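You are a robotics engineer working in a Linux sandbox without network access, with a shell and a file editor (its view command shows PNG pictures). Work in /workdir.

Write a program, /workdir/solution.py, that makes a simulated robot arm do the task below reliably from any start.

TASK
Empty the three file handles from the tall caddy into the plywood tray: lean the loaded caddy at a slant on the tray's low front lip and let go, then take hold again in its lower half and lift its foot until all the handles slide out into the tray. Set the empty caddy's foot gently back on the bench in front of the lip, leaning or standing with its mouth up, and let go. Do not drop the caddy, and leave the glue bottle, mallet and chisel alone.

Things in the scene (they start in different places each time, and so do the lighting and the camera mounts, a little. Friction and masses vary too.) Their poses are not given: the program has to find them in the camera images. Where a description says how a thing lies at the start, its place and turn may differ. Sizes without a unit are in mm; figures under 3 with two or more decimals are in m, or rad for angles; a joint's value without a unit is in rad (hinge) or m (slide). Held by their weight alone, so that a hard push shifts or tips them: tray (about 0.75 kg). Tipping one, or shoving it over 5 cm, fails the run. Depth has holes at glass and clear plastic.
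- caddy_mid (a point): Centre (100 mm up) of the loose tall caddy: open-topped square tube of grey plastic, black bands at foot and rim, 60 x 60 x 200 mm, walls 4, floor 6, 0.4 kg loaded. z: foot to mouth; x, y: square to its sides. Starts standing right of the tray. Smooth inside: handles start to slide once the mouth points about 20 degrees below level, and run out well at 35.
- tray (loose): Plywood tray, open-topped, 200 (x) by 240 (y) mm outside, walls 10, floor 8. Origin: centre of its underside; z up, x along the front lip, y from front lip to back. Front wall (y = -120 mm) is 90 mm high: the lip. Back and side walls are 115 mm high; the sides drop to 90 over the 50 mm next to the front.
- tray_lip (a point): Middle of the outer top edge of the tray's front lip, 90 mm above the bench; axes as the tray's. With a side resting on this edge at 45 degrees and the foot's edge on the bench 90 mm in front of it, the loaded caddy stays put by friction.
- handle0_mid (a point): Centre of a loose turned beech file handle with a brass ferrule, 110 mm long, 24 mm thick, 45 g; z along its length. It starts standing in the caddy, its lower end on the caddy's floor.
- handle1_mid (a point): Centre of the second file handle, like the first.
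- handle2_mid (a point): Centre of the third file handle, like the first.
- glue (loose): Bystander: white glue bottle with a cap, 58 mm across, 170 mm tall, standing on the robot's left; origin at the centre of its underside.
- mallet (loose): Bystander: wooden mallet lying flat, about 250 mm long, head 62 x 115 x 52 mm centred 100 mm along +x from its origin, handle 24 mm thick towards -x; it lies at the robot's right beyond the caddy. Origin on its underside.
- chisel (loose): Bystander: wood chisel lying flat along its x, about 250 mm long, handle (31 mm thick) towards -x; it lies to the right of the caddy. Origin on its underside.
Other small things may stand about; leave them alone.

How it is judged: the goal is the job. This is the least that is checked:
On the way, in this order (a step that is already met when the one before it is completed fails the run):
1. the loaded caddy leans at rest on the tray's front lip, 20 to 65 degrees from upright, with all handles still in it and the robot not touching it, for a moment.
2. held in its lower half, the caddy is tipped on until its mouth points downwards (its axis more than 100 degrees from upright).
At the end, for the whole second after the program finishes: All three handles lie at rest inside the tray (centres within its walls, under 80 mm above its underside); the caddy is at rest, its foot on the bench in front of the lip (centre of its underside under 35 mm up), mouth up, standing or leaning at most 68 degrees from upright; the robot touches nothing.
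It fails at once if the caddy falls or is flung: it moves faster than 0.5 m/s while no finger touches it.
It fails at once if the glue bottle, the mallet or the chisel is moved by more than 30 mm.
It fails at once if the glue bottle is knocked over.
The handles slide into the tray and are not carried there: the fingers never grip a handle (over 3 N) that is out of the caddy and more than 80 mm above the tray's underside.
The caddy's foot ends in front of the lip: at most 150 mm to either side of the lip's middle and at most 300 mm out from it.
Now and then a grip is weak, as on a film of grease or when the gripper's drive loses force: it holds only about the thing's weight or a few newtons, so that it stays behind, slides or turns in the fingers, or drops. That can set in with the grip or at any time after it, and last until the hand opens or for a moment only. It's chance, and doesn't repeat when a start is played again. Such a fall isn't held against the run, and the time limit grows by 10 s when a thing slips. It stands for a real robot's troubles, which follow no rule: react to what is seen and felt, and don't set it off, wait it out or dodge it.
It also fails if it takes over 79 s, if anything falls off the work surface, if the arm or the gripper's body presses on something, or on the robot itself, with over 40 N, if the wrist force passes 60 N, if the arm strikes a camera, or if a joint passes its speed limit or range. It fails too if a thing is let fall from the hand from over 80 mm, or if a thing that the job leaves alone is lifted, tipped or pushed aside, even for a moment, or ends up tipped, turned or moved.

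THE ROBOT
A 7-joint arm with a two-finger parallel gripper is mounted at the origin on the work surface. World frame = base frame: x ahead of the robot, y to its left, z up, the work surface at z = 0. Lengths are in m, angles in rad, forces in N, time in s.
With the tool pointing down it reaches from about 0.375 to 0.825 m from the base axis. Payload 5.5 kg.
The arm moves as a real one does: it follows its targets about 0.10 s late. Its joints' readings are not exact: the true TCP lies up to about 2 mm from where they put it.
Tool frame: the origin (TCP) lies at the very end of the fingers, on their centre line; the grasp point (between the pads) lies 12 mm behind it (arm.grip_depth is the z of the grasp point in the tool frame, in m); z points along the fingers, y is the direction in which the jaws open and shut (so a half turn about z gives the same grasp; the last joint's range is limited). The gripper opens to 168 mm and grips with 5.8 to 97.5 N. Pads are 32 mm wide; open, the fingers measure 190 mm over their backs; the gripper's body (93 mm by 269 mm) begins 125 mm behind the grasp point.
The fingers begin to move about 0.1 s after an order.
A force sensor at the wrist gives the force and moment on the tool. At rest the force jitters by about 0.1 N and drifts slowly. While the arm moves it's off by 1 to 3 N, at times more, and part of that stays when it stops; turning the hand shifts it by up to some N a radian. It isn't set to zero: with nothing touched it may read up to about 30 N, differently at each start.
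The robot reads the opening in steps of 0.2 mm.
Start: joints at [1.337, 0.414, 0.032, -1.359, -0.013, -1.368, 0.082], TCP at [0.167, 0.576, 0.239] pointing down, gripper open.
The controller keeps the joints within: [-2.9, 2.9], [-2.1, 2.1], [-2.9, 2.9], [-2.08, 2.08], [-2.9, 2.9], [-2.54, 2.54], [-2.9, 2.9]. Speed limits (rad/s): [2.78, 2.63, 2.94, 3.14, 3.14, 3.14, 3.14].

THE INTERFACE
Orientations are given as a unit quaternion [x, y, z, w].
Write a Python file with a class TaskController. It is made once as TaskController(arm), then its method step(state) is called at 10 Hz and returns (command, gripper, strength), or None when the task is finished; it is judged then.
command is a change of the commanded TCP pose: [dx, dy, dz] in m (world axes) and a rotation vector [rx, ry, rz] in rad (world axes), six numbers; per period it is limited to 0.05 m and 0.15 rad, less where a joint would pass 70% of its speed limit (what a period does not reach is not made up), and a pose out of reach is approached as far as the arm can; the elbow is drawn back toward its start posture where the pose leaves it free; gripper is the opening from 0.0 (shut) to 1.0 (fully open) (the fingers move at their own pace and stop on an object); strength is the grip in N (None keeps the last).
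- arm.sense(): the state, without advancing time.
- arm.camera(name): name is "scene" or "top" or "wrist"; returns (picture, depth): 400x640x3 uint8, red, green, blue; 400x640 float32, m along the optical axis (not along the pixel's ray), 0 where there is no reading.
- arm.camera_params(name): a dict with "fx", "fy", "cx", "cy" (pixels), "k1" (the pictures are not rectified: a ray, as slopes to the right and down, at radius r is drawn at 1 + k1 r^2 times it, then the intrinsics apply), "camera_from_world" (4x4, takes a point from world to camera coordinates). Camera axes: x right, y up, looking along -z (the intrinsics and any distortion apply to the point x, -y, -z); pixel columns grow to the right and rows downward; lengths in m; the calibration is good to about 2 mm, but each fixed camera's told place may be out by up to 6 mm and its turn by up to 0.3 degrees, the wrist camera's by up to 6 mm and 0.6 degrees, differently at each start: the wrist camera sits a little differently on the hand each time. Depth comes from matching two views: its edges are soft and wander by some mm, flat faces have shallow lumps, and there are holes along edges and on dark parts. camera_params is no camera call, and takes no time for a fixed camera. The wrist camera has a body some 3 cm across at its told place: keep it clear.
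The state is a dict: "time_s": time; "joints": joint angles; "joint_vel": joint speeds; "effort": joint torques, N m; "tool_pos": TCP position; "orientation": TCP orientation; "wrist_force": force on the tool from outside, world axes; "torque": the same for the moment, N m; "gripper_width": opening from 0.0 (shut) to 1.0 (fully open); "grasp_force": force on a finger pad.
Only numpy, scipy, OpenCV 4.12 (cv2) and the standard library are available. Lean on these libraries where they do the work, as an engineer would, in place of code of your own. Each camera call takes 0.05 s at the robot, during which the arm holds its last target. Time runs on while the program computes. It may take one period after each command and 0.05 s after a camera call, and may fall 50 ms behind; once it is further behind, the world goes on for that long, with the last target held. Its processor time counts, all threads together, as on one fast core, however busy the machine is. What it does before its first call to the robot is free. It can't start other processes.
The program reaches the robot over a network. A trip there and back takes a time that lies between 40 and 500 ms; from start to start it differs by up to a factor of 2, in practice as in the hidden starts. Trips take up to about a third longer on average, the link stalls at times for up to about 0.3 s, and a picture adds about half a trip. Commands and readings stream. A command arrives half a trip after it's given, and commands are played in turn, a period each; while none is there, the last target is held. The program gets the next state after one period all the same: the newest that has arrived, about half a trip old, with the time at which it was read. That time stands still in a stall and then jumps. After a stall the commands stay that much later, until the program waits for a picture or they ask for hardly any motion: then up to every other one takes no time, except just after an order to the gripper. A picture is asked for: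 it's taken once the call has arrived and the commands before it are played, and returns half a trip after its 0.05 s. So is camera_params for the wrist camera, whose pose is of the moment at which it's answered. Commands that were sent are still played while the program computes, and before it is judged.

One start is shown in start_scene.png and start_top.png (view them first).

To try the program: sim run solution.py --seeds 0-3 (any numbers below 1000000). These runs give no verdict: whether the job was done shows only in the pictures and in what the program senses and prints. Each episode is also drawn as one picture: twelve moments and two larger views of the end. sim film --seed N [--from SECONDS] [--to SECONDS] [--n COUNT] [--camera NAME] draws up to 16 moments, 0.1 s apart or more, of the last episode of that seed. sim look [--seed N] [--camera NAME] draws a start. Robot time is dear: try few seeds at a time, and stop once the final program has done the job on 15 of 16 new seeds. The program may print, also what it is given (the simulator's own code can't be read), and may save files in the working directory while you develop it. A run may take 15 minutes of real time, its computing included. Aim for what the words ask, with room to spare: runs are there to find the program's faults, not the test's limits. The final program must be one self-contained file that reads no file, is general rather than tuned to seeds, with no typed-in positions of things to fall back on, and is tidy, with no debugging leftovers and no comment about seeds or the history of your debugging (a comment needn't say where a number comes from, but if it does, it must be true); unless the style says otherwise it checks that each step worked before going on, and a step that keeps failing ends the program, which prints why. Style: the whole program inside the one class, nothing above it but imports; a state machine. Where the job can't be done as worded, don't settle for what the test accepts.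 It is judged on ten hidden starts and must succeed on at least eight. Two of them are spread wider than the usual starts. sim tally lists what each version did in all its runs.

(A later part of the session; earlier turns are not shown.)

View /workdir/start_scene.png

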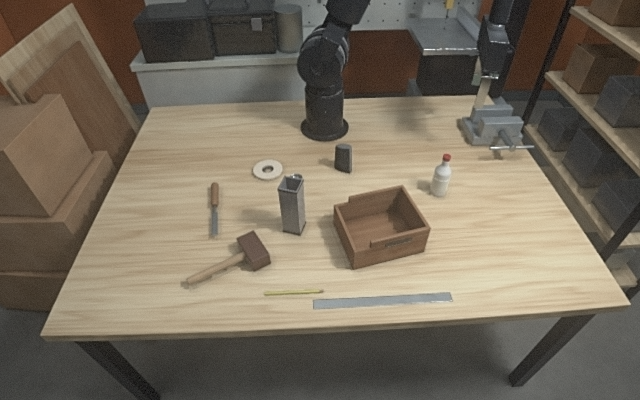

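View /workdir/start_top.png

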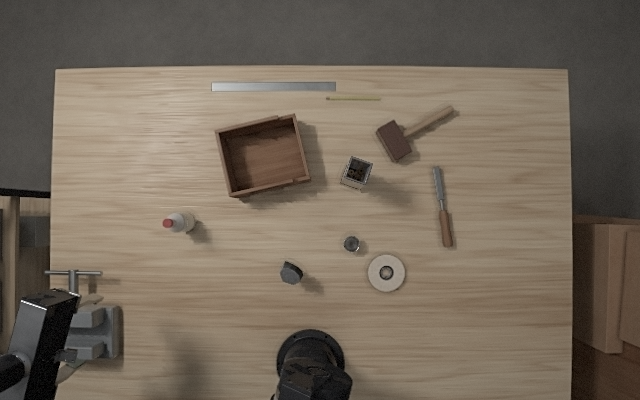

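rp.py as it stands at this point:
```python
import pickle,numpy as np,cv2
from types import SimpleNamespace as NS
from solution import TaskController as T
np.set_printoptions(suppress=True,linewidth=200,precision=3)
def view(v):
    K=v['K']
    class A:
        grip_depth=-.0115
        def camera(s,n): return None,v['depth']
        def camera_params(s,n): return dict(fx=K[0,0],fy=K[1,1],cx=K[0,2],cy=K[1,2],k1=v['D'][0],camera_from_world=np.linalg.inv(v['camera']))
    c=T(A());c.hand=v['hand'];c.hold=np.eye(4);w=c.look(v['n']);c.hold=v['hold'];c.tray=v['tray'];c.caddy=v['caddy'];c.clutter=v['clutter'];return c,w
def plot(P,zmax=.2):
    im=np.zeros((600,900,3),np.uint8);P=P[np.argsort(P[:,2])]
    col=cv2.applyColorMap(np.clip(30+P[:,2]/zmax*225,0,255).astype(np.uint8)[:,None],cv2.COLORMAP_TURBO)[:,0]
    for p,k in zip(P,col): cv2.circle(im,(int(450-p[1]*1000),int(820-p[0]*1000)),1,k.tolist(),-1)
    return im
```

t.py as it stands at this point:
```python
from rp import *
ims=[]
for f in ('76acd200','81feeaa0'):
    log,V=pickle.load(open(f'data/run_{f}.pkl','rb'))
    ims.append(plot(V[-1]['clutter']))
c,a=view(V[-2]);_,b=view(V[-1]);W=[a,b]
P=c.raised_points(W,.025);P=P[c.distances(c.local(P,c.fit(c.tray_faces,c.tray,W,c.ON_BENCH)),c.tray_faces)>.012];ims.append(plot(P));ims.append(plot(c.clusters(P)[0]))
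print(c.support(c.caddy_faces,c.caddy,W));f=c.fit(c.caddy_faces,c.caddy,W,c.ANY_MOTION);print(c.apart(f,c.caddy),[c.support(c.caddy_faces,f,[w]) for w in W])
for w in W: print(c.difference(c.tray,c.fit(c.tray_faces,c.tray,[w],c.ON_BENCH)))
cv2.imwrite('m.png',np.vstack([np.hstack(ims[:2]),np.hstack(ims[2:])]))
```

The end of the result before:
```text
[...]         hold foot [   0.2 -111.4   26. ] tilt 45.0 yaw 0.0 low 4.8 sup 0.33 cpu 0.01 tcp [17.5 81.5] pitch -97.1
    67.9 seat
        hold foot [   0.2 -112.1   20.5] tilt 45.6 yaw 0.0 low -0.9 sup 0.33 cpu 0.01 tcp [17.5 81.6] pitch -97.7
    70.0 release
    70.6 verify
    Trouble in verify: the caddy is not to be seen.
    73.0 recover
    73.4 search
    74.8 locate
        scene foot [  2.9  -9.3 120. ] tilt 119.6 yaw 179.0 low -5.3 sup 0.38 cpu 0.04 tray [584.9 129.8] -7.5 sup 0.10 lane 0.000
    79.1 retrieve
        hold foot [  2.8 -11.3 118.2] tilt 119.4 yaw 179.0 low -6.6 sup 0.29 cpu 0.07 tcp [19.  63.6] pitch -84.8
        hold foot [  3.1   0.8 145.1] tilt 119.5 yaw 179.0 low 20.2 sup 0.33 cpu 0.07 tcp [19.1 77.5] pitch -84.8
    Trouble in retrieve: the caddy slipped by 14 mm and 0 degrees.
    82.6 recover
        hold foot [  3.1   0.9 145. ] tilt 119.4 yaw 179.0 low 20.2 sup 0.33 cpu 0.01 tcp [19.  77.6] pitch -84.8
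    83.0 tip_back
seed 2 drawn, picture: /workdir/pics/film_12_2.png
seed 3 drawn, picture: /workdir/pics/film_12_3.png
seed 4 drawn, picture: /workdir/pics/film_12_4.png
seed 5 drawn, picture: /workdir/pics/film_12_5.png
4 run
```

View /workdir/pics/film_12_5.png

```bash
cd /workdir; cat > t.py <<'E'
from rp import *
log,V=pickle.load(open(f'data/run_8b9d0a40.pkl','rb'))
for n,st,h in log[::4]:
    if st['time_s']>74 or 37<st['time_s']<50: print(n,round(st['time_s'],1),st['joints'],st['tool_pos'],h[:3,3],round(T.twist(h),2))
ims=[]
for i,v in enumerate(V):
    if v['state'] in('verify','search','locate') and v['t']>30:
        d=v['depth'];lo,hi=(.1,.7) if v['n']=='wrist' else (1.05,1.4)
        k=cv2.applyColorMap(np.clip((d-lo)/(hi-lo)*255,0,255).astype(np.uint8),cv2.COLORMAP_TURBO);k[d==0]=0
        if v['n']!='wrist':
            y0,x0=(110,190) if v['n']=='top' else (160,290)
            k=cv2.resize(k[y0:y0+125,x0:x0+200],(640,400),interpolation=0)
        ims.append(cv2.resize(k,(480,300)))
cv2.imwrite('m.png',np.vstack([np.hstack(ims[i:i+4]) for i in (0,4,8)]))
E
python3 t.py
```

View /workdir/m.png

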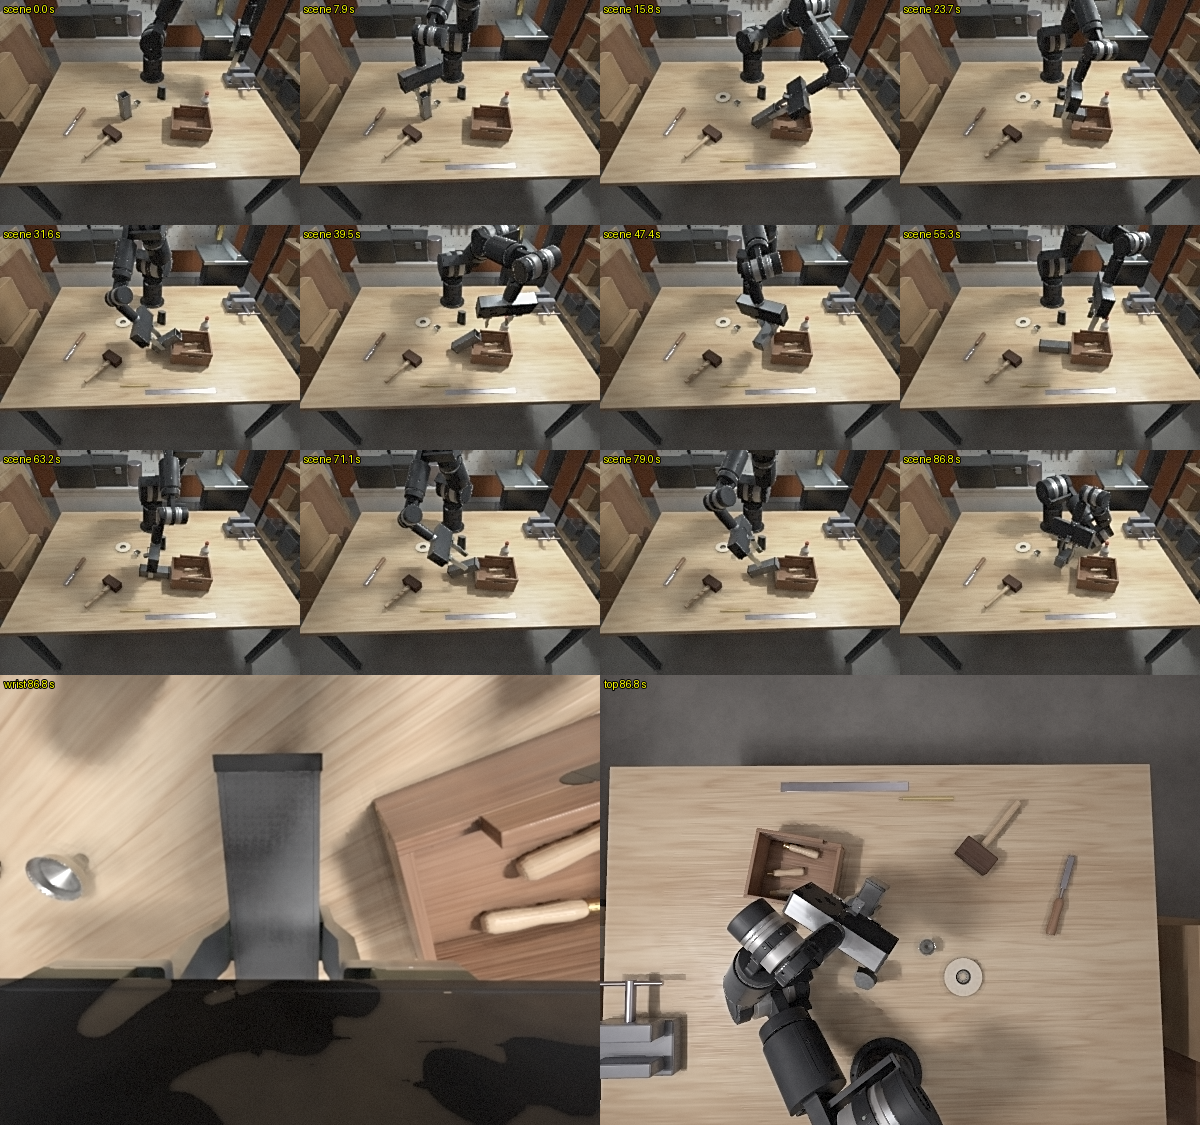

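```text
search 37.2 [ 0.484  0.667  0.309 -0.744 -0.192 -1.75  -0.747] [0.617 0.379 0.32 ] [0.618 0.377 0.32 ] 0.89
locate 38.1 [ 0.484  0.672  0.297 -0.734 -0.184 -1.76  -0.727] [0.618 0.373 0.32 ] [0.614 0.346 0.306] 0.66
locate 38.5 [ 0.465  0.748  0.259 -0.648 -0.154 -1.872 -0.444] [0.611 0.337 0.301] [0.607 0.297 0.285] 0.3
locate 39.0 [ 0.397  0.828  0.235 -0.571 -0.096 -1.982 -0.106] [0.605 0.288 0.279] [0.601 0.249 0.263] -0.07
locate 39.4 [ 0.299  0.88   0.217 -0.55  -0.013 -2.041  0.231] [0.599 0.239 0.258] [0.594 0.2   0.241] -0.42
locate 39.8 [ 0.17   0.89   0.19  -0.617  0.112 -2.031  0.539] [0.591 0.192 0.236] [0.588 0.151 0.237] -0.77
locate 40.1 [-0.048  0.79   0.144 -0.844  0.335 -1.894  0.713] [0.585 0.14  0.236] [0.581 0.103 0.236] -1.12
locate 40.5 [-0.246  0.697  0.084 -1.084  0.538 -1.749  0.829] [0.579 0.092 0.236] [0.575 0.054 0.235] -1.47
locate 41.0 [-0.421  0.622  0.017 -1.338  0.722 -1.588  0.894] [0.574 0.043 0.221] [0.569 0.013 0.161] -1.75
locate 41.4 [-0.535  0.645 -0.003 -1.531  0.825 -1.422  0.861] [0.568 0.009 0.158] [0.569 0.011 0.157] -1.76
retrieve 42.0 [-0.565  0.633  0.045 -1.546  0.807 -1.401  0.873] [0.57  0.011 0.158] [0.573 0.025 0.156] -1.76
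retrieve 42.4 [-0.549  0.638  0.1   -1.525  0.771 -1.393  0.927] [0.577 0.033 0.157] [0.578 0.056 0.137] -1.79
retrieve 42.8 [-0.527  0.653  0.136 -1.571  0.776 -1.316  0.926] [0.579 0.063 0.131] [0.582 0.084 0.113] -1.84
retrieve 43.1 [-0.506  0.67   0.168 -1.612  0.791 -1.242  0.917] [0.583 0.091 0.108] [0.584 0.095 0.104] -1.86
retrieve 43.5 [-0.509  0.673  0.187 -1.621  0.79  -1.225  0.919] [0.584 0.098 0.104] [0.584 0.095 0.104] -1.86
retrieve 44.0 [-0.522  0.67   0.201 -1.625  0.78  -1.219  0.925] [0.584 0.096 0.104] [0.584 0.095 0.104] -1.86
retrieve 44.5 [-0.533  0.666  0.216 -1.629  0.773 -1.214  0.93 ] [0.584 0.096 0.104] [0.584 0.095 0.108] -1.86
retrieve 44.9 [-0.537  0.649  0.222 -1.629  0.769 -1.222  0.946] [0.584 0.095 0.114] [0.584 0.095 0.124] -1.86
retrieve 45.5 [-0.542  0.631  0.229 -1.626  0.764 -1.241  0.966] [0.583 0.096 0.127] [0.584 0.095 0.161] -1.86
retrieve 45.9 [-0.545  0.555  0.234 -1.6    0.759 -1.309  1.035] [0.584 0.095 0.179] [0.583 0.094 0.201] -1.77
retrieve 46.3 [-0.518  0.535  0.271 -1.498  0.643 -1.388  1.023] [0.585 0.088 0.203] [0.582 0.089 0.194] -1.44
retrieve 46.7 [-0.435  0.556  0.325 -1.386  0.446 -1.447  0.911] [0.584 0.084 0.195] [0.581 0.084 0.187] -1.1
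retrieve 47.1 [-0.335  0.555  0.356 -1.335  0.262 -1.471  0.771] [0.582 0.08  0.186] [0.581 0.079 0.18 ] -0.76
retrieve 47.5 [-0.22   0.522  0.362 -1.35   0.092 -1.448  0.612] [0.581 0.076 0.181] [0.58  0.074 0.173] -0.42
retrieve 47.9 [-0.093  0.463  0.343 -1.443 -0.064 -1.358  0.453] [0.58  0.073 0.174] [0.579 0.07  0.165] -0.11
retrieve 48.3 [-0.101  0.36   0.315 -1.609 -0.031 -1.169  0.1  ] [0.579 0.072 0.167] [0.578 0.065 0.158] 0.22
retrieve 48.7 [-0.211  0.292  0.303 -1.731  0.137 -1.019 -0.41 ] [0.578 0.067 0.16 ] [0.577 0.06  0.151] 0.57
retrieve 49.1 [-0.357  0.288  0.303 -1.779  0.343 -0.977 -0.984] [0.578 0.058 0.156] [0.576 0.055 0.144] 0.91
retrieve 49.5 [-0.509  0.362  0.332 -1.762  0.496 -1.036 -1.518] [0.576 0.052 0.146] [0.575 0.05  0.137] 1.24
retrieve 49.9 [-0.623  0.482  0.38  -1.684  0.543 -1.151 -1.917] [0.575 0.047 0.138] [0.574 0.048 0.133] 1.35
search 74.2 [ 0.502  0.681  0.305 -0.832 -0.277 -1.74  -0.723] [0.61  0.345 0.283] [0.62  0.403 0.317] 0.86
search 74.6 [ 0.509  0.726  0.365 -0.636 -0.248 -1.803 -0.711] [0.624 0.407 0.321] [0.621 0.407 0.32 ] 0.86
locate 75.6 [ 0.514  0.728  0.355 -0.631 -0.239 -1.807 -0.712] [0.621 0.408 0.32 ] [0.619 0.387 0.311] 0.72
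locate 76.0 [ 0.503  0.744  0.298 -0.634 -0.193 -1.835 -0.485] [0.616 0.378 0.308] [0.611 0.334 0.289] 0.35
locate 76.4 [ 0.45   0.767  0.227 -0.658 -0.113 -1.868 -0.141] [0.61  0.324 0.285] [0.604 0.281 0.266] -0.02
locate 76.8 [ 0.373  0.779  0.164 -0.704 -0.021 -1.877  0.191] [0.603 0.271 0.262] [0.597 0.227 0.243] -0.38
locate 77.2 [ 0.279  0.781  0.104 -0.778  0.081 -1.86   0.501] [0.593 0.217 0.238] [0.59  0.174 0.237] -0.74
locate 77.6 [ 0.109  0.705  0.049 -0.937  0.262 -1.77   0.717] [0.586 0.162 0.236] [0.582 0.12  0.236] -1.09
locate 78.0 [-0.052  0.62  -0.014 -1.117  0.428 -1.66   0.896] [0.579 0.109 0.235] [0.575 0.067 0.235] -1.43
locate 78.4 [-0.195  0.544 -0.083 -1.319  0.579 -1.517  1.04 ] [0.575 0.056 0.222] [0.569 0.022 0.159] -1.72
locate 78.8 [-0.283  0.553 -0.11  -1.499  0.67  -1.341  1.06 ] [0.569 0.021 0.158] [0.569 0.02  0.155] -1.73
retrieve 79.4 [-0.329  0.537 -0.046 -1.524  0.647 -1.314  1.079] [0.569 0.021 0.156] [0.57  0.022 0.149] -1.74
retrieve 79.8 [-0.332  0.537 -0.022 -1.544  0.635 -1.274  1.108] [0.573 0.024 0.144] [0.574 0.039 0.119] -1.79
retrieve 80.2 [-0.319  0.561  0.015 -1.589  0.633 -1.192  1.118] [0.575 0.044 0.111] [0.577 0.06  0.089] -1.82
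retrieve 80.6 [-0.309  0.587  0.05  -1.628  0.643 -1.115  1.112] [0.578 0.066 0.081] [0.579 0.073 0.07 ] -1.84
retrieve 81.0 [-0.309  0.597  0.074 -1.643  0.644 -1.083  1.112] [0.579 0.077 0.071] [0.579 0.073 0.07 ] -1.84
retrieve 81.4 [-0.324  0.593  0.091 -1.647  0.633 -1.079  1.12 ] [0.579 0.073 0.07 ] [0.579 0.073 0.07 ] -1.84
retrieve 81.8 [-0.334  0.589  0.105 -1.651  0.625 -1.074  1.125] [0.579 0.073 0.071] [0.579 0.073 0.071] -1.84
retrieve 82.4 [-0.342  0.58   0.116 -1.653  0.617 -1.074  1.137] [0.58  0.072 0.075] [0.579 0.073 0.089] -1.84
tip_back 83.0 [-0.347  0.556  0.123 -1.647  0.608 -1.101  1.158] [0.579 0.073 0.091] [0.579 0.073 0.09 ] -1.86
tip_back 83.6 [-0.349  0.538  0.122 -1.68   0.631 -1.064  1.189] [0.58  0.075 0.091] [0.579 0.077 0.093] -2.13
tip_back 84.0 [-0.296  0.427  0.058 -1.852  0.761 -0.875  1.343] [0.579 0.078 0.094] [0.58  0.082 0.095] -2.46
tip_back 84.4 [-0.172  0.322 -0.006 -2.004  0.869 -0.653  1.573] [0.58  0.083 0.097] [0.58  0.087 0.098] -2.78
tip_back 84.8 [ 0.196  0.287 -0.253 -2.066  0.936 -0.44   1.918] [0.582 0.087 0.102] [0.581 0.092 0.1  ] -3.11
tip_back 85.2 [ 0.75   0.389 -0.619 -2.055  0.841 -0.281  2.534] [0.577 0.096 0.101] [0.581 0.097 0.103] 2.85
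tip_back 85.6 [ 1.195  0.784 -1.102 -1.927  1.083 -0.475  2.889] [0.577 0.101 0.102] [0.582 0.102 0.106] 2.52
tip_back 86.0 [ 1.114  1.516 -1.754 -1.847  1.66  -1.235  2.897] [0.573 0.064 0.114] [0.583 0.107 0.108] 2.19
```

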